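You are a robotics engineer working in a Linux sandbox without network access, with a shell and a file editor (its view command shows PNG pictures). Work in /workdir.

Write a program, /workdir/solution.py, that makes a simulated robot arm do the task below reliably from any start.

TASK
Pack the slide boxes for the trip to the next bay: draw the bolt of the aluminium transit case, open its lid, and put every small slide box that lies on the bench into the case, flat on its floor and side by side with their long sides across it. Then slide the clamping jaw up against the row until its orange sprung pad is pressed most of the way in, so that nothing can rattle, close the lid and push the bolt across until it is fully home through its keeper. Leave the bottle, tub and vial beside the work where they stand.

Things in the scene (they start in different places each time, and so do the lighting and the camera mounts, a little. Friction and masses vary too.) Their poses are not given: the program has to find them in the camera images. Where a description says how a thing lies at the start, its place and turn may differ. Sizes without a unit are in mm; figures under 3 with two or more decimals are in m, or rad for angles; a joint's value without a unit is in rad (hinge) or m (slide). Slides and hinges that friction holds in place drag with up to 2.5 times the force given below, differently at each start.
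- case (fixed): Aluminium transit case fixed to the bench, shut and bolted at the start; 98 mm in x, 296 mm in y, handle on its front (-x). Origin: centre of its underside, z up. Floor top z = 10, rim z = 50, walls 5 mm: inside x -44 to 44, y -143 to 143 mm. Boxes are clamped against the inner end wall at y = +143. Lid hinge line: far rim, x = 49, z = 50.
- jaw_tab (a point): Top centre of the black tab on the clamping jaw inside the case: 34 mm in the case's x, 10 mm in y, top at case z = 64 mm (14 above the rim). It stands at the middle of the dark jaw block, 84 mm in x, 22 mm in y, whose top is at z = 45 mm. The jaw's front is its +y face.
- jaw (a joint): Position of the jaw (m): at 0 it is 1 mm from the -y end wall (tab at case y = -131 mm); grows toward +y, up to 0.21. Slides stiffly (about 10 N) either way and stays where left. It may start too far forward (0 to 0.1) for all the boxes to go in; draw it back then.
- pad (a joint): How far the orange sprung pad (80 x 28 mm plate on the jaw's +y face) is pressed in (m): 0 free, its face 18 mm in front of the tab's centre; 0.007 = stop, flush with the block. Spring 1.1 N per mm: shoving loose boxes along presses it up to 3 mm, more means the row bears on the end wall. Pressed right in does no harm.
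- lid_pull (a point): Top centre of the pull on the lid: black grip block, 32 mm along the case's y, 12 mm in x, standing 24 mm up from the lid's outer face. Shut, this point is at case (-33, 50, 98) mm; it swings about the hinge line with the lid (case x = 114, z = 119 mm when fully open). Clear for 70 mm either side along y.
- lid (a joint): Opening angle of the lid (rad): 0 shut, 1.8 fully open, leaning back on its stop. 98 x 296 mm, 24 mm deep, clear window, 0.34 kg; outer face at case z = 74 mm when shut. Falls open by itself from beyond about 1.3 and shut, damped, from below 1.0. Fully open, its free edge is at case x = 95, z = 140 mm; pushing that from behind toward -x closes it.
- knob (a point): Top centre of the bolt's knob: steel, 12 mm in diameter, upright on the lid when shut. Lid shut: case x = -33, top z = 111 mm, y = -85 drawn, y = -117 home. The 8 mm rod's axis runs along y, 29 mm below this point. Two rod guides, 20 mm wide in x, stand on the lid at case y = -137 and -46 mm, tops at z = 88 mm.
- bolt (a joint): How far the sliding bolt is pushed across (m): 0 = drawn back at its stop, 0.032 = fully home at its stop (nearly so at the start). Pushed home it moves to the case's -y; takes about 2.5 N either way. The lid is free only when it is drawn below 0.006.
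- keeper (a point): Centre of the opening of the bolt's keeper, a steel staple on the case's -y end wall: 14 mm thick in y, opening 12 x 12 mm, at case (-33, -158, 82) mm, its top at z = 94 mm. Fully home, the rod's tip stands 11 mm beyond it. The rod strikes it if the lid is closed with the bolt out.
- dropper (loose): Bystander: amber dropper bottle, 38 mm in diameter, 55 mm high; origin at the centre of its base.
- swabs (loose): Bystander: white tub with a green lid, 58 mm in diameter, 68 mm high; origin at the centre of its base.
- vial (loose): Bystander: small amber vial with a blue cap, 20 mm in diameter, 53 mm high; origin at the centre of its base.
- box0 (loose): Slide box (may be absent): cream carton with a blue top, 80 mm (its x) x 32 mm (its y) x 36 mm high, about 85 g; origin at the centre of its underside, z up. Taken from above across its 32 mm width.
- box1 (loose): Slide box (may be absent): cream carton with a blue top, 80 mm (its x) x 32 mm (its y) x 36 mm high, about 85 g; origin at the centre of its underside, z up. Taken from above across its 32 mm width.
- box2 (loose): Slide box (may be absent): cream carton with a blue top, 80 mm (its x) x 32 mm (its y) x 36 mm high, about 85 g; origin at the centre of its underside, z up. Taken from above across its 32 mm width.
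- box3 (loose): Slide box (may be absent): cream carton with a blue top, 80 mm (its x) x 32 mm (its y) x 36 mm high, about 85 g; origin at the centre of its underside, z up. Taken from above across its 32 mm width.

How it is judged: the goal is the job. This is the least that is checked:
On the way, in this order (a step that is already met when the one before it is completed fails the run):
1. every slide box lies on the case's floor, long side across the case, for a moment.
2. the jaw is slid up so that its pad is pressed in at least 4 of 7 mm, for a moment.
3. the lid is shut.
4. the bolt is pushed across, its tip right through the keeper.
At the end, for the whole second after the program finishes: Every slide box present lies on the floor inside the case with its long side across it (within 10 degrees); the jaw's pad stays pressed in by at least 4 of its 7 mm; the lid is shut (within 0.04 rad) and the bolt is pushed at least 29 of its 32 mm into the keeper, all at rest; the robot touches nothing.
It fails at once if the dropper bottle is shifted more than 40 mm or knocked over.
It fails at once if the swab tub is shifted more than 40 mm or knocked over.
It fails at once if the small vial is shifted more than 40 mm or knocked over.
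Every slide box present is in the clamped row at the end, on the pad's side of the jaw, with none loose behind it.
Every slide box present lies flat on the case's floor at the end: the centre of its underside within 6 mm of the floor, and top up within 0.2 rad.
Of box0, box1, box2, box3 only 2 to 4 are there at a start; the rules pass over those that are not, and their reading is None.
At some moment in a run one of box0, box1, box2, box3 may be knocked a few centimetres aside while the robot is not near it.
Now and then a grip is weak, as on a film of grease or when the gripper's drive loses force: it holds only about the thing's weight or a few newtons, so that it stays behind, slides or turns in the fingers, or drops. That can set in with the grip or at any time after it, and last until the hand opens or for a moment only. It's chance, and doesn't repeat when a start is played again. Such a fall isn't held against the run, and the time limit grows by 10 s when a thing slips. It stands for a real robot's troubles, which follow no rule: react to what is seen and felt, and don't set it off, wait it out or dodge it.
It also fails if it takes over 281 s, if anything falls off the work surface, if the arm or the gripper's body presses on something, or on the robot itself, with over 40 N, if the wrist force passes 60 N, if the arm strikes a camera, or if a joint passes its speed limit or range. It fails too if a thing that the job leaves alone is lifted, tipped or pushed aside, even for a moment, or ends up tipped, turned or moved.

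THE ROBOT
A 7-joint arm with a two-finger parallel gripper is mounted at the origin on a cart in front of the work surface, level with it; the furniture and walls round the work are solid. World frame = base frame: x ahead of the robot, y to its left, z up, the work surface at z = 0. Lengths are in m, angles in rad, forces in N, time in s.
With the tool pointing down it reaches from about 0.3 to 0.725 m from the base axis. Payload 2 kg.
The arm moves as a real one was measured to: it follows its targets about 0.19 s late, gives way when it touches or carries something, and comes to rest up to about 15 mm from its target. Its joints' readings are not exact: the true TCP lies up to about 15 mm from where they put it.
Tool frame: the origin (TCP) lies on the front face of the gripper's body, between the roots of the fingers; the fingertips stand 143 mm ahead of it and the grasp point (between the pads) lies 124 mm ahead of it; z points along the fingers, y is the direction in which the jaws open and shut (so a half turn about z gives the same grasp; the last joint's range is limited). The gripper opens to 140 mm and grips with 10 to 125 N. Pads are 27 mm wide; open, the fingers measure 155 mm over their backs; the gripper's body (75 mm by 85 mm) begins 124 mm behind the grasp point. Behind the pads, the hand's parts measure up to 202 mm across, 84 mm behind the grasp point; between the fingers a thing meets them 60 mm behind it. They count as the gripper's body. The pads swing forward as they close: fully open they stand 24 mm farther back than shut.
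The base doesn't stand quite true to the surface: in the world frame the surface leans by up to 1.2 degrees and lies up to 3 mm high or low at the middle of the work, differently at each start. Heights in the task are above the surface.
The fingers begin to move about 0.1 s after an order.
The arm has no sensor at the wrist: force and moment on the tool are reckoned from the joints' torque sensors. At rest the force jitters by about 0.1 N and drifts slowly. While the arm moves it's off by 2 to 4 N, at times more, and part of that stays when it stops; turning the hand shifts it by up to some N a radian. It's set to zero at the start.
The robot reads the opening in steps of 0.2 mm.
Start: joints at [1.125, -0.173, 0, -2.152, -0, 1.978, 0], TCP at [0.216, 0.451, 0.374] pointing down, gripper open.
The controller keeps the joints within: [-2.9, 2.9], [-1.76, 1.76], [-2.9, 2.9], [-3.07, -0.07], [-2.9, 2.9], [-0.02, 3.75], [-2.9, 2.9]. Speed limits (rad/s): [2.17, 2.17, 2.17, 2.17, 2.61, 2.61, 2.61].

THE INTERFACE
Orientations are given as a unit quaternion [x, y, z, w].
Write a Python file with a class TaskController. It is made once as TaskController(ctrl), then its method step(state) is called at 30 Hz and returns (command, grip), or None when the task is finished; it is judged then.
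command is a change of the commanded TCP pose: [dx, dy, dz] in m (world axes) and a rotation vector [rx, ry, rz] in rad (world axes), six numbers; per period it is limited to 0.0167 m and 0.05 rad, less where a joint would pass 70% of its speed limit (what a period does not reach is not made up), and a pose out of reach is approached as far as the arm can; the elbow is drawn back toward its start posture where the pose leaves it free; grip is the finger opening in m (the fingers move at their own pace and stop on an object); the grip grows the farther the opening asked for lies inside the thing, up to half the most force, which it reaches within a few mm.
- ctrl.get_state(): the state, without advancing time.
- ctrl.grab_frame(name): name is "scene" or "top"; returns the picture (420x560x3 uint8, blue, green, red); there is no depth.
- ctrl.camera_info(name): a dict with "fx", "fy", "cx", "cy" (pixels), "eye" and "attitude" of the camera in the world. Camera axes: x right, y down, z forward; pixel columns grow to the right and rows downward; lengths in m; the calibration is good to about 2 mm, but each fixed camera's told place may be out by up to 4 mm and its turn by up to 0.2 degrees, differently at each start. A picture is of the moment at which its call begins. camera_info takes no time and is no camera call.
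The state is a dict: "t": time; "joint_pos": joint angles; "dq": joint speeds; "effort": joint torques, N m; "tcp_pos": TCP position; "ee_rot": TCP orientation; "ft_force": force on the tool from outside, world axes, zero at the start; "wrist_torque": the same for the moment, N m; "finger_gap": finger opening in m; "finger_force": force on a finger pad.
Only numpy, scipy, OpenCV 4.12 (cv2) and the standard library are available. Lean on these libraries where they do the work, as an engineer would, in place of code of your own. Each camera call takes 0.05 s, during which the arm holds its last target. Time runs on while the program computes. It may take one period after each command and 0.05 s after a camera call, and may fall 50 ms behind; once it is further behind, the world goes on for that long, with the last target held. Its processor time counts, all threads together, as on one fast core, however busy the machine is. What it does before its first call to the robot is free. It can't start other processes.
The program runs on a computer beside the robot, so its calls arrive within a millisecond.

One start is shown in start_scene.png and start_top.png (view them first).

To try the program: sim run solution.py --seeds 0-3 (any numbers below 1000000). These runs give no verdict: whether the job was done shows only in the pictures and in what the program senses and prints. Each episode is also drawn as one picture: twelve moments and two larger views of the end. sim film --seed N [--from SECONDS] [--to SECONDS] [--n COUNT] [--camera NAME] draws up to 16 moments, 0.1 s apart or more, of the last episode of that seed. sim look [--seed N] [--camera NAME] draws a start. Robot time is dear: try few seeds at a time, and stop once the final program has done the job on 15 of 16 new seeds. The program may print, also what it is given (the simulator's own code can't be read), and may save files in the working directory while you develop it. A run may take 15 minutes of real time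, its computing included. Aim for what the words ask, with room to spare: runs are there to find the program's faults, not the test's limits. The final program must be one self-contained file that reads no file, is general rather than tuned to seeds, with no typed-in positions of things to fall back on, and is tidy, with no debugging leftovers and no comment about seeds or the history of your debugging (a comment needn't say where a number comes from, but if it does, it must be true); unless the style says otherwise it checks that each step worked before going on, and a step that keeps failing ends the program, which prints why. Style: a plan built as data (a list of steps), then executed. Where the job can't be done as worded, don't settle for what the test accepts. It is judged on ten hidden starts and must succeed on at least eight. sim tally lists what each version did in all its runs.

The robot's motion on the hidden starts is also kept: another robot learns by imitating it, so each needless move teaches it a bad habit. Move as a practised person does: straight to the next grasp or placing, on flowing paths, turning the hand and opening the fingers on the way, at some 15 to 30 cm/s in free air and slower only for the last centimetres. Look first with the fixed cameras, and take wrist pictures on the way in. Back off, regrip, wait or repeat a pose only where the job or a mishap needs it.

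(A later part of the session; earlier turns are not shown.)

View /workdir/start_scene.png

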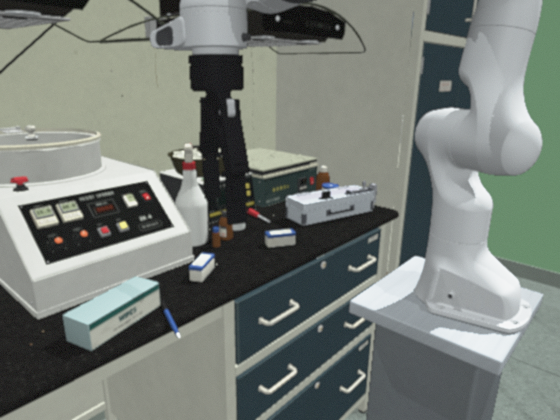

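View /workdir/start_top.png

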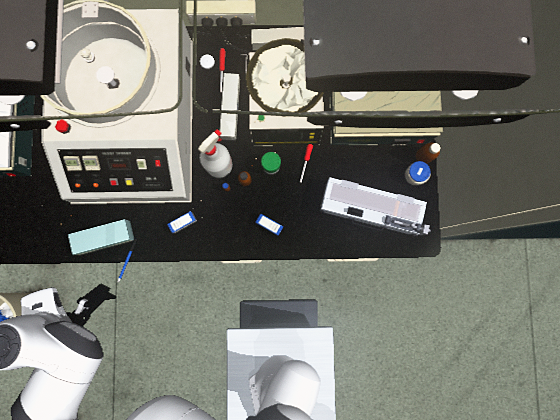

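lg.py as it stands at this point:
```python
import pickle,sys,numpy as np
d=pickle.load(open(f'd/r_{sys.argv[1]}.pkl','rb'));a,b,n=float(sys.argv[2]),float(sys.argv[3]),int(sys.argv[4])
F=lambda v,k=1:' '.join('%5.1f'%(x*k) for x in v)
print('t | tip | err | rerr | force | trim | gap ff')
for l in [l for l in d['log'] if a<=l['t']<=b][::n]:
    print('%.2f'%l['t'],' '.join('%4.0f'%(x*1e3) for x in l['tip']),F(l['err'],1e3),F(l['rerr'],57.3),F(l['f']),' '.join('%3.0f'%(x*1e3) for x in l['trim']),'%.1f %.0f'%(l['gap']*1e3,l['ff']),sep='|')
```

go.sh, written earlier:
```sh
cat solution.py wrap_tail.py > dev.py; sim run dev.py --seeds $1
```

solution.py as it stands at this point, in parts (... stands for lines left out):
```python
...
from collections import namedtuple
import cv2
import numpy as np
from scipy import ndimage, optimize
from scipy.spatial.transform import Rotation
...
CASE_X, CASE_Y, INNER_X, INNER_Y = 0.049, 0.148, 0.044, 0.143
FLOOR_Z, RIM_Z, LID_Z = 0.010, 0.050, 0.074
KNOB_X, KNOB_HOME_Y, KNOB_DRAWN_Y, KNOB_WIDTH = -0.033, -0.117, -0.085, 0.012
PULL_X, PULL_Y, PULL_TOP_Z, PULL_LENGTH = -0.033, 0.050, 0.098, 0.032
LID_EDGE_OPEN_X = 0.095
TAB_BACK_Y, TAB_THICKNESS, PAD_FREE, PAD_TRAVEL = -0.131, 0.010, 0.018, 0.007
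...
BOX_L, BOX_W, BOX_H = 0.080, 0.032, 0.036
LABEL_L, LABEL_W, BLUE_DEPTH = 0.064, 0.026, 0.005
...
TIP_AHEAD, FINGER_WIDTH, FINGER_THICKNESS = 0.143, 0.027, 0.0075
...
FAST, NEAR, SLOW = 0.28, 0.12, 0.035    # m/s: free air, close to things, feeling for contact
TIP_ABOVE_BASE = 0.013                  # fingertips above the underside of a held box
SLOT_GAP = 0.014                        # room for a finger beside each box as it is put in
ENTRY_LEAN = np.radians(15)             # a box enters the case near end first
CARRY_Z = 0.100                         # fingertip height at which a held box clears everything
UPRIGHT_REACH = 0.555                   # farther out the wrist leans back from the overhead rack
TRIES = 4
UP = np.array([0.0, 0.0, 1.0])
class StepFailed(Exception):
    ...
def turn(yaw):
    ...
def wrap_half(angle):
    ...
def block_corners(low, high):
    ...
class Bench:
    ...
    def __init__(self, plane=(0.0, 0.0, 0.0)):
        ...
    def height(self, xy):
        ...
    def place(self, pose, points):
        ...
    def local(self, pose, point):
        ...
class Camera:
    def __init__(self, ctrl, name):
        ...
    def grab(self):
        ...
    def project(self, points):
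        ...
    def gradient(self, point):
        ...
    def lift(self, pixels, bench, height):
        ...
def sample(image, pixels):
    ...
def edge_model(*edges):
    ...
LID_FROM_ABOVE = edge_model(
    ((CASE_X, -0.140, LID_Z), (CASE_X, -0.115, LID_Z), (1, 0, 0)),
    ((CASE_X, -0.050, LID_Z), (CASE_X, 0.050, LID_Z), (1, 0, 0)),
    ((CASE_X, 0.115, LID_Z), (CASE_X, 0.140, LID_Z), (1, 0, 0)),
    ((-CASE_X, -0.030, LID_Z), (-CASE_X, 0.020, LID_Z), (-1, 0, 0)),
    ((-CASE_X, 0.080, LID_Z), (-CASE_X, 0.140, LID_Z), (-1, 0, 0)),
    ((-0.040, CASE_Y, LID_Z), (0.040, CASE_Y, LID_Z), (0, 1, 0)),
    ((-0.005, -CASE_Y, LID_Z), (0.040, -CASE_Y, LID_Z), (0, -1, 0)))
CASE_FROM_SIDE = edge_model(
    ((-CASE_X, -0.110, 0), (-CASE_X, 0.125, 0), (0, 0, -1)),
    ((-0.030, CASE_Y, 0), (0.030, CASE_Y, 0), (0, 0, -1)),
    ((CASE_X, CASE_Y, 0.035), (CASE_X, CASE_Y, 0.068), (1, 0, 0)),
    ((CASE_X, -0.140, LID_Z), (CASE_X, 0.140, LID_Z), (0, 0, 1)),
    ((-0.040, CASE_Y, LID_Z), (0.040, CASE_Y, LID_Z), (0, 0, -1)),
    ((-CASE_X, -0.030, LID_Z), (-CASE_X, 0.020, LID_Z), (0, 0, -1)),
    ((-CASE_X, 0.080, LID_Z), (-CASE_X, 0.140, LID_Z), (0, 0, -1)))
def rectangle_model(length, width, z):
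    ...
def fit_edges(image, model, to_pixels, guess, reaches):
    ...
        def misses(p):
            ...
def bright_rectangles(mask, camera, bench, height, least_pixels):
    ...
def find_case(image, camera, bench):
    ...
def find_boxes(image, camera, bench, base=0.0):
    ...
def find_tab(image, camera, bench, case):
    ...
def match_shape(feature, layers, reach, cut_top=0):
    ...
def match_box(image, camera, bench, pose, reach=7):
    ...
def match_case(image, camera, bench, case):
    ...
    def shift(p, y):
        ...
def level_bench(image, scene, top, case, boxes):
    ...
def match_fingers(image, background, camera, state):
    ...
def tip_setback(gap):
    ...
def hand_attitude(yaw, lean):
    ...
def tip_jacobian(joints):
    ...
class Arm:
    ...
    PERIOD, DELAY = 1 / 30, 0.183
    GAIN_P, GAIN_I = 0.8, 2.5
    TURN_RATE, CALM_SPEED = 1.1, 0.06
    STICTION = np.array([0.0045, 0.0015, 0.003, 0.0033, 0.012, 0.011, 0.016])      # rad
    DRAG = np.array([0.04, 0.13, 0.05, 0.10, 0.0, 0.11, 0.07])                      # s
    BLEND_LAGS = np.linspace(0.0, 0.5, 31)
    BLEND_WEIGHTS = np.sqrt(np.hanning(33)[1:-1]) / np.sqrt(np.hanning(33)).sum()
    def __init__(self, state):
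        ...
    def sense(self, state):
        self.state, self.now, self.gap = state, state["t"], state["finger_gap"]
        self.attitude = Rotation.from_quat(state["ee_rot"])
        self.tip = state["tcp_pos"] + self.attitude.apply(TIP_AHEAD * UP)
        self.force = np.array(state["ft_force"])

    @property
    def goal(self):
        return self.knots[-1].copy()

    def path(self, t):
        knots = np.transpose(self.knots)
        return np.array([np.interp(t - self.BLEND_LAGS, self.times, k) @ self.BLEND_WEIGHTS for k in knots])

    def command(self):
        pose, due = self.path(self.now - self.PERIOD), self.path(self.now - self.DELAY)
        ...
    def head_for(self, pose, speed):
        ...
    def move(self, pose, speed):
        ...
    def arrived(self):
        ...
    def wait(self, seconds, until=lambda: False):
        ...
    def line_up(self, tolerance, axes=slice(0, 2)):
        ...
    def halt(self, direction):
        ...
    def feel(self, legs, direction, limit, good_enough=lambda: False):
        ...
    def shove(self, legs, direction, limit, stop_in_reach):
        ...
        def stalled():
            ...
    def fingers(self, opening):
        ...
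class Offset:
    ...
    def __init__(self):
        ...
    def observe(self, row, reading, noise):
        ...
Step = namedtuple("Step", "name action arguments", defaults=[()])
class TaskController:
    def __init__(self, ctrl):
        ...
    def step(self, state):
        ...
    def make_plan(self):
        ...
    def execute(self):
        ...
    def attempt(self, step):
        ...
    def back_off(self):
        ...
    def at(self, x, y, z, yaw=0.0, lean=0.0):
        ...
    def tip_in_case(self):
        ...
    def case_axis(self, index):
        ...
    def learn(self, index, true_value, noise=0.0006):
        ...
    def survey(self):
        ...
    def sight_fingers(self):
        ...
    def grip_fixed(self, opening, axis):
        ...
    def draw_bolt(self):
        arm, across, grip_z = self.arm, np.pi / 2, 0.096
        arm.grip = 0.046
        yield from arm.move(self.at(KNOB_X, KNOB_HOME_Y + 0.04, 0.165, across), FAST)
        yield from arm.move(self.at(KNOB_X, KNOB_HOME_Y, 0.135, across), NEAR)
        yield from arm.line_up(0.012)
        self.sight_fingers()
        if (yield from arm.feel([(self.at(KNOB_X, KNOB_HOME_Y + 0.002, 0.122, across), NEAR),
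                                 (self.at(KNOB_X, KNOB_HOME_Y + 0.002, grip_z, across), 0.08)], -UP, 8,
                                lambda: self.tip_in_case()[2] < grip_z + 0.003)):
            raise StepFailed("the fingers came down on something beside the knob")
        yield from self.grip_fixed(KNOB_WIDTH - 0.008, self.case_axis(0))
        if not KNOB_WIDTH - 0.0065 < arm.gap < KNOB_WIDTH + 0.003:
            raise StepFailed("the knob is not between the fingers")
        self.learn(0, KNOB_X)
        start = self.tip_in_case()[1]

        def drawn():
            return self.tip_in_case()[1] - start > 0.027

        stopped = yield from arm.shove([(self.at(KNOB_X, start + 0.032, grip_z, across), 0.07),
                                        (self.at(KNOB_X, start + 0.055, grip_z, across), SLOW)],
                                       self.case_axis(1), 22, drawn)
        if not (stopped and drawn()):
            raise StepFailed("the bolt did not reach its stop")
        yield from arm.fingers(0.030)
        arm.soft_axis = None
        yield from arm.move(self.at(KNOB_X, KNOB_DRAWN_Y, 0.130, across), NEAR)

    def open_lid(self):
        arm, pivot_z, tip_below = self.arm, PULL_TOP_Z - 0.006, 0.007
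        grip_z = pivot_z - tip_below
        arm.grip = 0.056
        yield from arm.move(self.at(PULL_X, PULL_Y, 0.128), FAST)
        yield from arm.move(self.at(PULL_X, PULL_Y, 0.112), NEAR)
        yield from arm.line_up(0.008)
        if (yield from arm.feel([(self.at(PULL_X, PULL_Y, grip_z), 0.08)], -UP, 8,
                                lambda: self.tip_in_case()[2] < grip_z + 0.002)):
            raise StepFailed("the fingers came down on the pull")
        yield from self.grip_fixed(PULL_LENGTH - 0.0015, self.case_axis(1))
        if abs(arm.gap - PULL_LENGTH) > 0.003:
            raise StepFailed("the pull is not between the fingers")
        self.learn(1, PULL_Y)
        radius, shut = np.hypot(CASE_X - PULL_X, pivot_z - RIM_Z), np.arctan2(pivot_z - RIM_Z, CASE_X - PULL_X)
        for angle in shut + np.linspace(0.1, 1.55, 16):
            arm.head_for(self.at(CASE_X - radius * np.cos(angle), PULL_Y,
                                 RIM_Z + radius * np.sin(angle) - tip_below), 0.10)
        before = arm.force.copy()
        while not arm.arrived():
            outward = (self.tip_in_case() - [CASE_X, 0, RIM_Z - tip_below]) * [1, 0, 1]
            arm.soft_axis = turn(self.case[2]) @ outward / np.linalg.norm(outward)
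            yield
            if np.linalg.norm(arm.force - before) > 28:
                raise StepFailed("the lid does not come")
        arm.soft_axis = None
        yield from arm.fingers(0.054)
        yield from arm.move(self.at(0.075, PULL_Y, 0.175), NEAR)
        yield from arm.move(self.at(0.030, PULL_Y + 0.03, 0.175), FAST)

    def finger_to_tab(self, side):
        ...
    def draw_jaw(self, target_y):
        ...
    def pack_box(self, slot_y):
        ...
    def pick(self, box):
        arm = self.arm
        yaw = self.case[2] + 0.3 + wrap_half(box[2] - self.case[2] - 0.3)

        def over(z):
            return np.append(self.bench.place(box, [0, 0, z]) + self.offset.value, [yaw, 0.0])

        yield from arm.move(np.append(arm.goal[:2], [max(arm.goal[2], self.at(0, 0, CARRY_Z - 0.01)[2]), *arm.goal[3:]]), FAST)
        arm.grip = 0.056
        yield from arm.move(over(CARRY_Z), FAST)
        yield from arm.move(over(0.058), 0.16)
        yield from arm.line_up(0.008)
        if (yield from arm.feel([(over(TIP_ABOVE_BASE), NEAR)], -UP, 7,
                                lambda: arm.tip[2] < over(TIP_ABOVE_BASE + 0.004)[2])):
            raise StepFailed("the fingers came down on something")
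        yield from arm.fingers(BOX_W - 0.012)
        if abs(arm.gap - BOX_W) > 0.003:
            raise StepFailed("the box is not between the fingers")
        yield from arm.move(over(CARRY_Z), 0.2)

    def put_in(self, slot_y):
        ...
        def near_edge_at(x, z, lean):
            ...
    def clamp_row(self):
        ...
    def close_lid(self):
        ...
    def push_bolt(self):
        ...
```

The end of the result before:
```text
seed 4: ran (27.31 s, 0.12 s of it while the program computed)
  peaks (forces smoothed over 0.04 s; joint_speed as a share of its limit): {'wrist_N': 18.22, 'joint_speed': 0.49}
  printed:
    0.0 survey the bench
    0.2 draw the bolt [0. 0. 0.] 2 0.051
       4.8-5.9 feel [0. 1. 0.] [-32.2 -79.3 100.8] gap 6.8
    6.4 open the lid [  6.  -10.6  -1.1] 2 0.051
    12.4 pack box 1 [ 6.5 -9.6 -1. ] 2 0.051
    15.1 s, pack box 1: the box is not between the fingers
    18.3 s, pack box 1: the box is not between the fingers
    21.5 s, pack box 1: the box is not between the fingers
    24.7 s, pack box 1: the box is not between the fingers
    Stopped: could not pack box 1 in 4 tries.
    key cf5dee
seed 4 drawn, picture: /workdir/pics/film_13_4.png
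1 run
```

```bash
cd /workdir; python3 lg.py cf5dee 3.2 15.3 4
```

View /workdir/pics/film_13_4.png

```text
t | tip | err | rerr | force | trim | gap ff
3.21| -47  -65  165| -0.8   0.9   0.3| -0.0  -0.6   0.3|  2.0   2.2   0.6|  1  -1  -0|45.9 0
3.34| -35  -84  157|  0.3   0.4  -0.2| -0.1  -0.4   0.2|  3.4   2.4   2.5|  1  -1  -0|45.9 0
3.48| -33 -103  147| -0.1  -4.1  -1.9| -0.8   0.0   0.2|  3.6   3.5   0.8|  1  -1  -0|45.9 0
3.66| -34 -116  136| -0.5  -4.3  -1.0| -0.3   0.3  -0.1|  2.9   4.2  -0.2|  1  -0  -0|45.9 0
3.79| -33 -118  133|  0.1  -1.9   0.2|  0.0   0.1  -0.2|  1.8   3.5   0.7|  1   1   0|45.9 0
3.92| -33 -114  130|  0.4   1.7   0.7|  0.2  -0.1  -0.1|  1.6   3.9   0.7|  1   1  -0|45.9 0
4.06| -33 -112  121|  0.2   3.2   0.4|  0.1  -0.1   0.1|  1.2   3.9   0.9|  1   0  -0|45.9 0
4.19| -33 -114  109| -0.5   1.4  -0.9| -0.0   0.1   0.1|  1.3   1.4   0.7|  1  -0  -0|45.9 0
4.33| -34 -116   99| -1.1  -0.7  -2.1| -0.1   0.3  -0.0|  2.7   1.1   0.5|  1  -0   0|45.9 0
4.46| -33 -116   96| -0.5  -1.2  -1.2| -0.2   0.3  -0.2|  2.0   1.5   0.3|  1   0   1|45.9 0
4.59| -25 -117   98|  7.9  -1.6   1.9| -0.4  -1.1  -0.3| 12.2   2.9 -10.3|  0   1   1|15.5 6
4.72| -22 -117   98| 10.6  -1.6   2.1| -0.4  -1.4  -0.3|  4.9   1.2   0.7|  0   1  -0|6.8 61
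4.86| -33 -111  101|  0.0  -1.7   2.1| -0.0  -1.1  -0.2|  4.5   1.1   2.4|  0   2  -1|6.8 61
4.99| -32 -111  101|  0.3  -1.9   2.1|  0.1  -0.4  -0.3|  0.1   0.4   4.5|  0   2  -1|6.8 62
5.12| -32 -111  101|  0.5  -2.7   2.1| -0.2   0.2  -0.2| -2.4  -1.2   7.4|  0   3  -2|6.8 62
5.26| -32 -109  101|  0.6  -4.8   2.5| -0.4   0.3  -0.1| -2.6  -2.4   7.1|  0   4  -3|6.8 62
5.39| -32 -103  101|  0.7  -5.4   3.1| -0.2   0.3   0.2| -4.4  -2.6   9.3|  0   5  -3|6.8 62
5.53| -32  -93  101|  0.9  -4.2   3.9| -0.1   0.4   0.4| -5.0  -2.6  12.4| -0   6  -4|6.8 62
5.66| -32  -82  101|  1.1  -1.9   4.4| -0.1   0.4   0.3| -6.8  -1.7  13.0| -0   7  -5|6.8 63
5.79| -32  -79  101|  0.9  -5.1   4.8| -0.3   0.4   0.2| -4.1  -4.2  11.5| -0   7  -6|6.8 62
5.92| -32  -79  101|  0.8   0.1   4.9| -0.4   0.4   0.1| -2.6  -8.6   9.8|  0   1  -1|6.8 62
6.06| -33  -80  100|  0.2  -0.3   3.9| -0.3   0.4  -0.2|  0.9   3.3  -0.2|  0   1  -3|20.8 0
6.19| -35  -80   94| -2.4  -1.0  -1.6|  0.2   0.6  -0.3|  1.2   2.2  -1.1|  0   2  -3|30.1 0
6.33| -36  -81   92| -3.0  -1.7  -3.5|  0.0   0.7  -0.2|  1.7   1.7   0.5|  1   2  -2|30.1 0
6.46| -35  -80   93| -2.3  -0.2  -3.6| -0.1   0.6   0.0|  1.3   1.8  -0.1|  2   2  -1|30.1 0
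6.59| -32  -80   98|  1.1  -0.1  -3.9| -0.1   0.0  -0.0|  0.8   1.9   0.2|  2   2   0|44.0 0
6.72| -30  -83  109|  2.7  -1.7  -3.2| -0.1  -0.2  -0.2|  3.1   1.4  -0.8|  2   2   1|55.9 0
6.86| -31  -83  122|  2.0  -3.0  -0.7|  0.1  -0.2   0.1|  2.4   1.1   0.4|  1   3   1|55.9 0
6.99| -32  -74  129|  1.4  -0.6   0.7|  0.5  -0.4  -0.0|  2.9   0.5   0.2|  1   3   1|55.9 0
7.12| -31  -60  130|  2.1   1.4   0.5|  0.4  -0.4   0.3|  1.9   1.9   0.1|  1   3   1|55.9 0
7.26| -31  -47  130|  2.3   2.1   0.9|  0.2  -0.4   0.5|  1.7   2.9   0.7|  1   3   1|55.9 0
7.39| -31  -35  130|  1.5   1.4   0.7|  0.3  -0.3   0.4|  1.0   4.2   0.1|  0   3   1|55.9 0
7.53| -32  -24  129|  0.9   0.1   0.4|  0.3  -0.2   0.3| -0.5   2.6  -1.5|  0   3   1|55.9 0
7.66| -33  -11  129|  0.2   0.2   0.2|  0.2  -0.1   0.3| -0.3   3.2  -2.2|  0   3   1|55.9 0
7.79| -34    2  129| -1.0   1.0   0.0|  0.2  -0.1   0.3|  1.2   5.0  -2.4|  0   2   1|55.9 0
7.92| -35   14  128| -2.4   0.6  -0.2|  0.1   0.0   0.3| -0.2   6.1  -0.5|  1   2   1|55.9 0
8.06| -36   26  128| -2.8  -0.5  -0.2|  0.1  -0.0   0.3|  0.1   6.1  -1.3|  1   2   1|55.9 0
8.19| -34   37  127| -1.1  -0.7   0.0|  0.0  -0.3   0.5|  0.8   6.9  -0.4|  1   3   1|55.9 0
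8.32| -35   46  121| -1.8  -0.3  -0.9| -0.1  -0.0   0.6| -1.0   7.1   0.7|  2   3   1|55.9 0
8.46| -34   49  115| -1.3  -0.2  -1.7| -0.1   0.2   0.3| -0.9   7.2  -0.4|  2   3   1|55.9 0
8.59| -33   50  110|  0.4  -0.1  -1.5| -0.0   0.2   0.2|  0.3   6.3  -0.7|  2   3   2|55.9 0
8.72| -31   50  107|  1.6   0.2  -0.1|  0.0   0.1   0.2|  0.8   5.8   0.3|  2   3   2|55.9 0
8.86| -32   50   99|  1.2   0.2   0.8|  0.1  -0.0   0.2|  1.0   4.2  -0.1|  1   3   2|55.9 0
8.99| -33   50   90| -0.5  -0.1  -0.6|  0.1   0.2   0.1|  0.8   4.9  -0.3|  1   3   2|55.9 0
9.12| -33   50   85| -0.4  -0.2  -1.5|  0.1   0.3   0.1|  1.1   4.7   0.2|  2   2   2|55.9 0
9.26| -33   50   84| -0.0  -0.4  -0.8|  0.1   0.2   0.1| -1.3  12.9   7.1|  2   1   2|33.8 7
9.39| -33   51   85|  0.1   1.2  -0.4|  0.2   0.2   0.1|  0.5   3.9   0.5|  2   0   2|31.2 16
9.53| -33   50   84|  0.1   0.0  -0.4|  0.2   0.2   0.1|  0.5   4.1  -0.1|  2   0   3|31.2 16
9.66| -33   50   84|  0.1   0.0  -0.5|  0.3   0.2   0.1|  0.8   3.8  -0.4|  2  -0   3|31.2 16
9.79| -33   50   85| -0.9   0.0  -2.2|  0.3   0.2   0.1|  0.5   3.9  -1.9|  2  -0   3|31.2 16
9.93| -32   50   86| -3.6   0.0  -6.0|  0.3   0.2   0.1| -0.0   4.9  -5.1|  2  -0   4|31.2 16
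10.06| -27   50   94| -5.3  -0.1  -6.7|  0.2   0.3   0.1| -0.4   5.8  -8.5|  3  -0   5|31.0 16
10.19| -17   50  106| -5.0  -0.3  -4.6|  0.2   0.2   0.0| -1.3   6.6  -6.5|  4   0   5|31.0 16
10.32|  -8   49  115| -5.8  -0.5  -3.9|  0.1   0.3  -0.1| -2.7   5.5  -5.0|  5   0   5|31.0 16
10.46|   1   49  121| -8.9  -0.7  -4.5|  0.0   0.7  -0.2| -5.4   4.6  -1.8|  6   0   5|31.0 17
10.59|  11   49  127|-10.4  -0.9  -3.5| -0.0   0.9  -0.3| -6.6   5.8  -0.3|  7   0   5|31.2 17
10.72|  25   49  132| -9.8  -1.1  -1.3| -0.1   0.7  -0.4| -7.5   5.5   0.1|  9   0   4|31.2 18
10.86|  39   49  135| -8.6  -1.2   0.7| -0.1   0.6  -0.4| -7.1   5.3   3.7| 10   0   3|31.2 19
10.99|  55   49  136| -5.8  -1.3   2.3| -0.1   0.2  -0.3| -6.0   6.6   4.7| 11   1   2|31.2 19
11.12|  71   49  134| -2.3  -1.3   3.0| -0.0  -0.1  -0.3| -4.4   5.3   5.8| 11   1  -0|31.2 19
11.26|  84   49  131|  0.8  -1.3   2.4| -0.0  -0.3  -0.3| -3.4   5.2   6.0| 11   1  -2|31.2 19
11.39|  91   49  128|  3.1  -1.3   1.4| -0.0  -0.3  -0.4| -2.9   5.0   5.7| 10   2  -3|31.2 19
11.53|  93   49  127|  3.6  -1.3   1.1| -0.0  -0.3  -0.4| -2.4   4.7   4.9|  9   2  -3|31.2 19
11.66|  93   49  127|  3.6  -1.3   1.1| -0.1  -0.3  -0.4| -2.3   4.6   5.2|  8   2  -4|31.2 19
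11.79|  93   50  125|  3.6   0.3  -0.8| -0.1  -0.3  -0.2|  0.2   5.8   2.1|  6   3  -4|53.9 1
11.93|  93   51  124|  3.6   1.3  -2.2| -0.1  -0.2  -0.1|  0.7   6.1   2.5|  5   2  -3|54.1 1
12.06|  93   51  124|  3.7   1.2  -2.2| -0.1  -0.2  -0.1|  0.5   6.8   1.9|  4   2  -2|54.1 1
12.19|  93   51  124|  4.5   1.2  -4.2| -0.1  -0.3  -0.1|  0.3   6.8   0.1|  3   2  -2|54.1 0
12.32|  92   51  129|  5.3   0.6  -6.7| -0.1  -0.3  -0.2|  1.6   7.0  -0.7|  2   1  -1|54.1 1
12.51|  84   50  151|  3.4  -0.0  -3.2| -0.2  -0.2  -0.1|  0.9   6.8  -0.6|  2   1  -0|54.1 0
12.64|  77   53  169|  6.1  -1.2   2.8| -0.2  -0.4   0.3|  0.2   5.8   1.5|  2   1  -0|55.9 0
12.78|  62   65  178| 10.8  -2.1   5.8| -0.2  -0.8   0.3|  2.6   3.0   2.4|  1   2  -1|55.9 0
12.91|  33   87  174|  7.7   0.1   3.9| -0.1  -0.2   0.3| -0.0   3.7   0.9|  1   2  -1|55.9 0
13.04|   3  116  163|  4.2   4.2   0.1| -0.1  -0.0   0.6| -0.2   5.0  -0.2|  1   1  -1|55.9 0
13.18| -24  141  152|  2.5   3.9  -2.2| -0.2  -0.0   0.0| -0.3   6.1   1.0|  1   1  -1|55.9 0
13.31| -48  164  142|  3.4   1.0  -2.1| -0.3  -0.0  -0.2|  0.8   5.9   2.1|  1   1  -1|55.9 0
13.44| -73  189  133|  4.3   0.3  -1.5| -0.2  -0.1  -0.1| -0.3   5.2   0.1|  1   1  -1|55.9 0
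13.57| -99  216  123|  3.1   1.7  -2.0| -0.2  -0.1  -0.1|  0.6   5.3   0.2|  1   1  -1|55.9 0
13.71|-125  241  113|  1.9   1.9  -3.0| -0.3  -0.1  -0.1| -0.4   5.6  -0.6|  1   1  -1|55.9 0
13.84|-149  262  102|  0.6   0.5  -2.4| -0.2  -0.2  -0.2|  0.6   5.9   0.3|  1   1  -0|55.9 0
13.97|-165  276   89| -1.4   0.2  -0.9| -0.1  -0.3   0.1| -0.4   5.0   0.5|  1   1  -0|55.9 0
14.11|-172  282   72| -3.4   0.9  -1.4|  0.1   0.1   0.2| -0.2   4.7   0.9|  1   1  -0|55.9 0
14.24|-171  281   58| -1.9  -0.3  -3.4|  0.1   0.4   0.1| -0.2   5.3  -0.7|  2   1   0|55.9 0
14.38|-167  280   51|  2.0  -1.8  -3.2|  0.0   0.3  -0.0| -0.1   4.8   0.5|  1   1   1|55.9 0
14.51|-167  281   44|  1.9  -0.3  -0.4|  0.2   0.1  -0.1|  0.1   5.6   1.4|  1   1   1|55.9 0
14.64|-170  282   31| -1.2   0.6   0.6|  0.2   0.0  -0.0| -0.6   5.3   1.6|  1   1   1|55.9 0
14.78|-171  280   18| -2.1  -0.9  -1.5| -0.0   0.2   0.0|  0.2   4.1   0.3|  2   1   1|55.9 0
14.91|-169  280   11| -0.2  -1.8  -2.7|  0.0   0.2   0.0|  0.4   4.0   0.0|  2   2   2|55.9 0
15.04|-168  281   12|  0.4  -0.6  -1.0|  0.1   0.1   0.1|  2.2   4.5   1.2|  2   2   3|28.9 63
15.18|-169  283   13|  0.2   1.7   0.4|  0.2  -0.1   0.3|  1.1   3.4  -0.4| -0  -0  -0|28.9 63
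```

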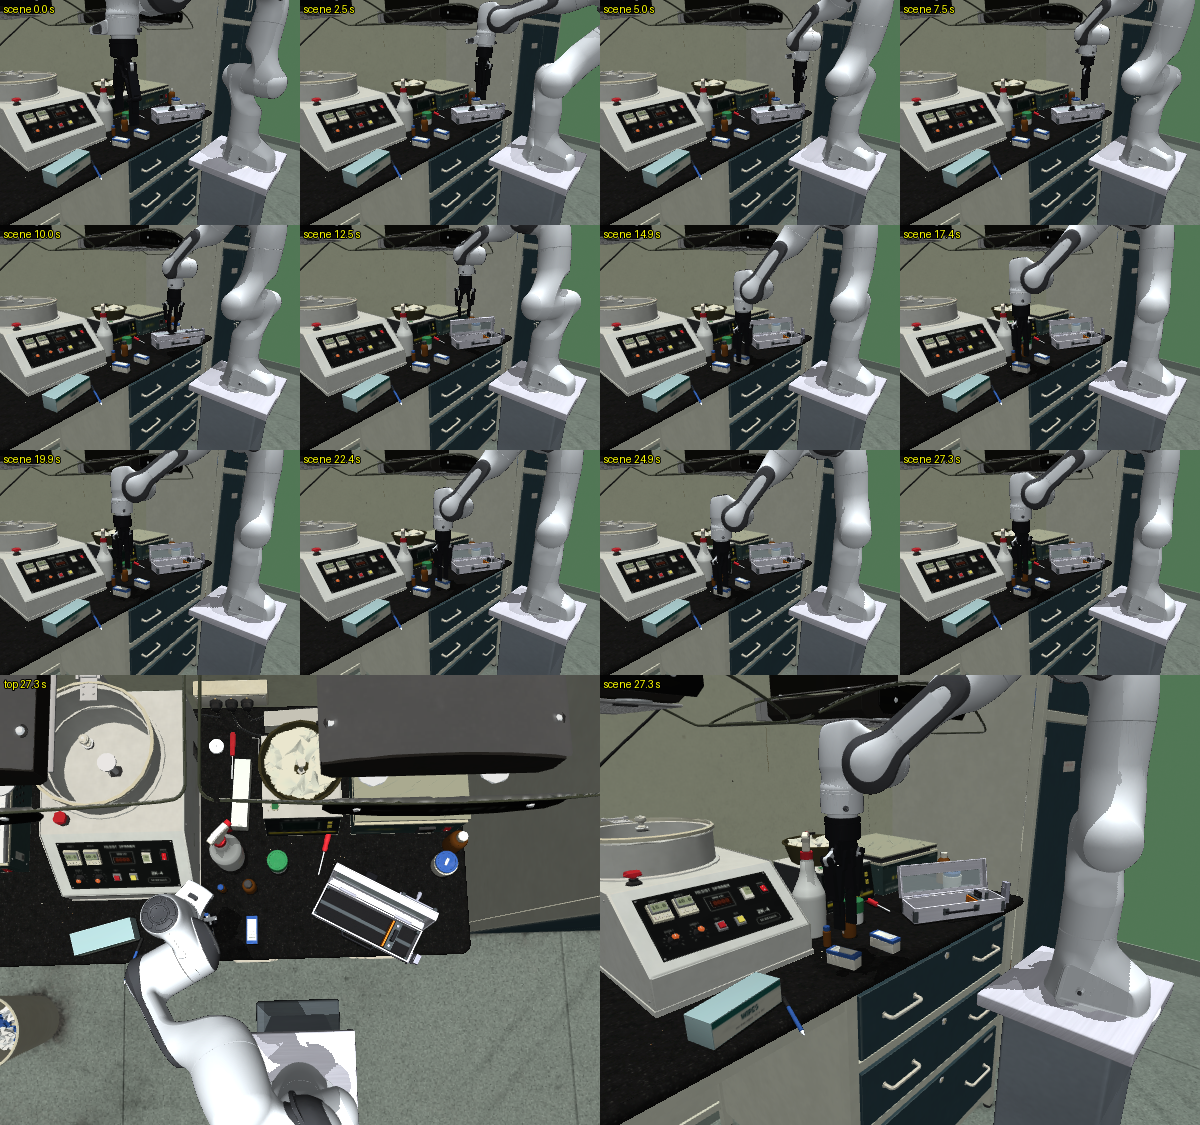

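```bash
cd /workdir; cat > ed.py <<'E'
s=open('solution.py').read()
def rep(a,b):
    global s
    assert s.count(a)>=1,a
    s=s.replace(a,b)
def between(a,b,new):
    global s
    i=s.index(a);j=s.index(b,i);s=s[:i]+new+s[j:]
def save(): open('solution.py','w').write(s)
E
python3 - <<'E'
from ed import *
rep('''        self.force = np.array(state["ft_force"])
''','''        self.force = np.array(state["ft_force"])
        self.squeeze = state["finger_force"]
''')
rep('''    def path(self, t):''','''    def holds(self, width):
        """Whether a thing of this width is between the fingers, which bend a little under load."""
        return abs(self.gap + 5e-5 * self.squeeze - width) < 0.004 and self.gap > self.grip + 0.0003

    def path(self, t):''')
rep("if not KNOB_WIDTH - 0.0065 < arm.gap < KNOB_WIDTH + 0.003:","if not arm.holds(KNOB_WIDTH):")
rep("if abs(arm.gap - PULL_LENGTH) > 0.003:","if not arm.holds(PULL_LENGTH):")
rep("if abs(arm.gap - BOX_W) > 0.003:","if not arm.holds(BOX_W):")
rep("start = self.tip_in_case()[1]\n","_, start, grip_z = self.tip_in_case()\n")
rep('''        while not arm.arrived():
            outward''','''        while not arm.arrived() and self.tip_in_case()[0] < CASE_X - radius * np.cos(shut + 1.48):
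            outward''')
save()
E
sh go.sh 4
```

```text
seed 4: ran (31.77 s, 0.07 s of it while the program computed)
  peaks (forces smoothed over 0.04 s; joint_speed as a share of its limit): {'wrist_N': 21.46, 'joint_speed': 0.49}
  printed:
    0.0 survey the bench
    0.2 draw the bolt [0. 0. 0.] 2 0.051
       4.8-5.9 feel [0. 1. 0.] [-32.2 -79.3 101.1] gap 6.8
    6.4 open the lid [  6.  -10.6  -1.1] 2 0.051
    12.1 pack box 1 [ 6.5 -9.6 -1. ] 2 0.051
       17.2-18.2 feel [-1. -0.  0.] [ -8.4 115.1  65.6] gap 28.9
       18.2-19.6 feel [ 0.  0. -1.] [ -3.1 112.7  20.2] gap 28.9
    20.1 pack box 2 [ 6.5 -9.6 -1. ] 2 0.051
    27.6 s, pack box 2: the box did not meet the front wall
    28.4 s, pack box 2: no box to be seen
    29.0 s, pack box 2: no box to be seen
    29.7 s, pack box 2: no box to be seen
    Stopped: could not pack box 2 in 4 tries.
    key cf5dee
seed 4 drawn, picture: /workdir/pics/film_14_4.png
1 run
```

```bash
cd /workdir; python3 lg.py cf5dee 16.4 20.4 3; python3 lg.py cf5dee 24.8 28 3
```

View /workdir/pics/film_14_4.png

```text
t | tip | err | rerr | force | trim | gap ff
16.40| -18  130  106| -1.5   1.6   1.9|  0.3  -0.0  -0.0| -0.7   4.0   0.5|  1   0   3|28.9 63
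16.50|  -7  116  101| -1.2  -2.4   1.8|  0.1  -0.1  -0.1|  0.1   5.1   1.2|  1   0   2|28.9 63
16.60|  -2  109   92| -1.8  -4.8  -0.8| -0.1   0.1  -0.2|  1.1   6.2  -1.0|  1   1   2|28.9 63
16.70|  -1  109   84| -2.9  -3.7  -3.6| -0.1   0.3  -0.1|  0.6   6.2  -1.1|  2   2   3|28.9 63
16.80|  -1  112   81| -3.2  -1.2  -4.4| -0.1   0.3   0.1|  0.5   5.9  -1.5|  2   3   4|28.9 63
16.90|  -0  113   82| -2.4   0.5  -2.3|  0.0   0.2   0.1| -0.4   5.0  -1.2|  3   3   5|28.9 63
17.00|   1  114   82| -1.6   0.9   0.7|  0.1   0.0  -0.0| -0.9   4.6  -0.6|  3   2   5|28.9 63
17.10|   1  114   79| -0.8   1.1   3.1|  0.1  -0.1  -0.1| -1.1   5.2   0.0|  3   2   4|28.9 63
17.20|   2  114   73| -0.1   1.0   2.8| -0.0  -0.0  -0.1| -0.5   4.5   0.2|  3   2   4|28.9 63
17.30|   2  114   66|  0.0   0.6   0.2| -0.1   0.1  -0.0| -0.8   4.8  -1.0|  3   2   4|28.9 63
17.40|   2  114   61|  0.1   0.6  -2.0| -0.1   0.2   0.0|  0.3   5.7  -1.1|  3   2   4|28.9 63
17.50|   2  114   60|  0.1   0.6  -2.1| -0.1   0.3   0.0|  0.9   6.2  -0.0|  3   2   5|28.9 63
17.60|   2  114   60|  0.8   0.8  -1.8| -0.1   0.3   0.0|  0.4   6.0  -0.5|  3   1   5|28.9 63
17.70|   2  114   61|  2.2   1.3  -1.3| -0.0   0.2   0.0|  0.7   6.4  -0.8|  3   1   5|28.9 63
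17.80|   0  115   61|  3.0   2.0  -0.7| -0.0   0.1   0.0|  1.0   6.4  -0.8|  2   1   5|28.9 63
17.90|  -3  115   61|  2.7   2.4  -0.5| -0.0   0.1   0.0|  0.7   6.7  -0.8|  2   0   6|28.9 63
18.00|  -7  115   62|  2.4   2.4  -0.1|  0.0  -0.0   0.1|  2.2   6.4  -1.0|  1  -0   6|28.9 63
18.10|  -8  115   64|  5.1   2.4   2.2|  0.2  -0.5   0.1|  3.9   5.6  -1.0|  0  -1   5|28.9 63
18.20|  -9  115   66| -0.3   2.0   4.3|  0.3  -0.7   0.1|  6.2   5.0  -0.5|  0  -1   4|28.9 63
18.30|  -9  115   67| -0.3   1.6   5.6|  0.3  -0.9   0.0|  3.6   5.4  -0.9|  0  -2   3|28.9 63
18.40|  -8  113   66|  0.0   0.3   4.3|  0.3  -0.8  -0.1|  4.2   5.2   0.2|  0  -2   2|28.9 63
18.50|  -8  112   64|  0.5  -1.2   2.5| -0.1  -0.6   0.1|  4.0   5.3   0.6|  0  -2   1|28.9 63
18.60|  -7  110   60|  0.9  -3.1   1.5| -0.8  -0.6   0.7|  4.5   5.0   0.5| -0  -1   1|28.9 63
18.70|  -6  109   57|  1.0  -4.4   1.8| -1.3  -0.7   1.0|  3.7   4.3   0.8| -0  -0   1|28.9 63
18.80|  -5  108   52|  1.0  -5.2   2.5| -1.4  -0.7   0.9|  3.9   5.2   1.7| -0   0   0|28.9 63
18.90|  -4  108   46|  0.8  -5.4   2.1| -1.1  -0.6   0.5|  4.6   3.9   2.2| -1   1  -0|28.9 63
19.00|  -3  108   38|  0.4  -5.2  -0.4| -0.6  -0.3  -0.1|  3.6   4.3   1.3| -1   2  -0|28.9 63
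19.10|  -3  108   29| -0.3  -4.6  -3.8| -0.2  -0.0  -0.5|  2.9   4.0  -0.9| -1   3   0|28.9 63
19.20|  -3  110   23| -0.5  -2.7  -5.7|  0.0   0.1  -0.5|  0.7   4.9  -1.5| -1   4   1|28.9 63
19.30|  -3  112   21| -0.3  -1.1  -4.5|  0.0   0.0  -0.4|  0.7   5.4  -1.4| -0   4   2|28.9 63
19.40|  -3  113   20| -0.6  -0.4  -1.2|  0.0   0.1  -0.3| -0.1   4.9   0.3| -0   4   3|28.9 63
19.50|  -3  113   20| -0.7  -0.4   2.2|  0.0   0.1  -0.3| -0.4   5.3   2.7| -0   4   3|28.9 63
19.60|  -3  113   20| -0.4  -0.3   0.0|  0.1   0.0  -0.3| -1.1   5.3   5.0| -0   4   0|28.9 63
19.70|  -2  113   20|  0.8   0.0  -0.0|  0.1  -0.1  -0.3| -0.6   5.1   3.6| -0   4   0|28.9 63
19.80|  -2  113   20|  0.6   0.0  -0.4|  0.1  -0.1  -0.3| -0.2   5.5   0.1| -0   4   0|38.9 0
19.90|  -2  113   20|  0.5  -0.0  -0.5|  0.1  -0.1  -0.3| -0.7   5.6   0.2| -1   4   0|38.9 0
20.00|  -2  113   20|  0.6  -0.0  -0.5|  0.1  -0.1  -0.3| -0.7   5.7   0.2| -1   4   0|38.9 0
20.10|  -3  113   19| -0.3  -0.3  -1.2|  0.0   0.1  -0.3| -0.6   5.7  -0.1| -1   4   0|38.9 0
20.25|  -3  113   22| -0.2  -0.1  -4.3| -0.0   0.3  -0.3| -0.8   5.8  -0.6| -1   4   1|38.9 0
20.35|  -1  113   30|  1.5   0.4  -6.5| -0.0   0.3  -0.3| -0.5   5.7  -2.2| -1   4   1|45.0 0
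t | tip | err | rerr | force | trim | gap ff
24.82| -83  191  105|  0.9   3.2   0.1|  0.4   0.2   0.1| -0.2   4.8  -2.1| -0   1   3|28.9 63
24.92| -67  166  105|  1.4   2.2  -0.6|  0.4   0.2   0.0| -1.1   4.7  -3.5| -0   1   3|28.9 63
25.02| -52  143  106|  1.0   2.4  -0.6|  0.4   0.2   0.0| -1.1   4.0   0.2| -0   1   3|28.9 63
25.12| -38  121  107| -0.5   3.0   0.3|  0.4   0.2   0.1|  0.6   6.2  -2.2| -0   1   3|28.9 63
25.22| -24   99  108| -1.4   2.5   1.8|  0.4   0.0   0.2|  0.2   5.0  -1.0| -0   1   3|28.9 63
25.32| -13   80  105| -1.7  -0.1   2.4|  0.4  -0.1   0.1| -0.7   2.4  -1.1| -0   1   3|28.9 63
25.42|  -6   68   98| -2.9  -3.3   0.9|  0.2  -0.0  -0.0| -0.4   3.7  -0.7|  0   1   3|28.9 63
25.52|  -4   63   89| -4.4  -4.3  -2.2|  0.1   0.3  -0.0|  0.9   3.4  -2.4|  1   2   3|28.9 63
25.62|  -3   65   83| -4.9  -2.4  -4.2| -0.0   0.4   0.2|  0.2   5.0  -2.8|  2   3   4|28.9 63
25.72|  -2   68   82| -3.8   0.6  -3.6| -0.1   0.4   0.5|  0.5   6.3  -2.5|  3   3   5|28.9 63
25.82|   1   70   84| -1.5   2.8  -1.2|  0.0   0.1   0.5|  0.3   6.3  -0.9|  4   2   5|28.9 63
25.92|   2   69   85| -0.1   2.2   0.5|  0.0  -0.1   0.3|  0.5   6.7  -0.1|  4   1   5|28.9 63
26.02|   2   67   84|  0.2  -0.1   1.7|  0.0   0.0   0.0| -0.5   7.1  -0.3|  4   1   5|28.9 63
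26.12|   3   65   80|  0.6  -1.5   2.6| -0.0   0.0  -0.2|  0.5   7.4   0.8|  4   2   5|28.9 63
26.22|   3   66   74|  0.3  -1.1   1.7|  0.0   0.0  -0.2|  1.1   6.6  -0.8|  4   2   4|28.9 63
26.32|   2   67   66| -0.7   0.3  -0.6|  0.0   0.2  -0.1|  0.7   6.7  -2.7|  4   2   4|28.9 63
26.42|   1   68   61| -0.9   1.3  -2.0| -0.0   0.3   0.0| -0.3   6.0  -3.2|  4   2   5|28.9 63
26.52|   2   68   60| -0.5   1.2  -1.6| -0.0   0.3   0.1| -0.9   5.9  -2.4|  4   1   5|28.9 63
26.62|   2   67   61|  0.4   0.4  -1.4| -0.0   0.2  -0.0| -1.0   6.0  -2.0|  4   1   5|28.9 63
26.72|   2   67   61|  2.0   0.1  -1.2| -0.0   0.2  -0.1| -0.9   5.9  -2.2|  4   1   6|28.9 63
26.82|   1   68   61|  3.2   0.7  -1.0| -0.0   0.2  -0.1| -0.8   6.2  -2.3|  3   1   6|28.9 63
26.92|  -3   69   61|  3.1   1.5  -0.8| -0.0   0.2  -0.1| -1.0   7.0  -2.8|  2   1   6|28.9 63
27.02|  -8   69   61|  1.9   1.7  -0.8|  0.0   0.2  -0.0| -1.3   6.3  -2.6|  2   0   6|28.9 63
27.12| -12   68   61|  0.7   1.2  -0.6|  0.0   0.2  -0.0| -1.2   6.7  -1.8|  2  -0   6|28.9 63
27.22| -13   68   63|  3.0   0.9   1.4|  0.1  -0.2   0.0|  1.2   7.2  -0.5|  1  -0   6|28.9 63
27.32| -14   68   65|  5.1   0.6   3.1|  0.2  -0.5   0.0|  2.5   6.9  -0.1|  0  -0   6|28.9 63
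27.42| -14   68   66|  6.4   0.6   4.0|  0.2  -0.6   0.0|  3.6   7.2   0.4| -1  -1   5|28.9 63
27.52| -15   68   66|  7.0   0.6   4.2|  0.2  -0.7   0.0|  4.1   6.7   1.1| -3  -1   4|28.9 63
27.62| -15   68   66|  7.2   0.7   4.1|  0.2  -0.7   0.1|  4.5   6.7   1.3| -5  -1   3|28.9 63
27.72| -15   68   66|  7.1   0.7   0.0|  0.2  -0.7   0.1|  5.3   6.8   1.5| -2  -0  -0|28.9 63
27.82| -16   67   65|  5.5   0.1  -0.7|  0.0  -0.4   0.1|  0.2   7.0   1.3| -3  -0   0|36.7 0
27.92| -21   66   63|  1.1  -0.9  -3.4| -0.2   0.2   0.1| -0.7   6.6   1.3| -4  -0   1|36.9 0
```

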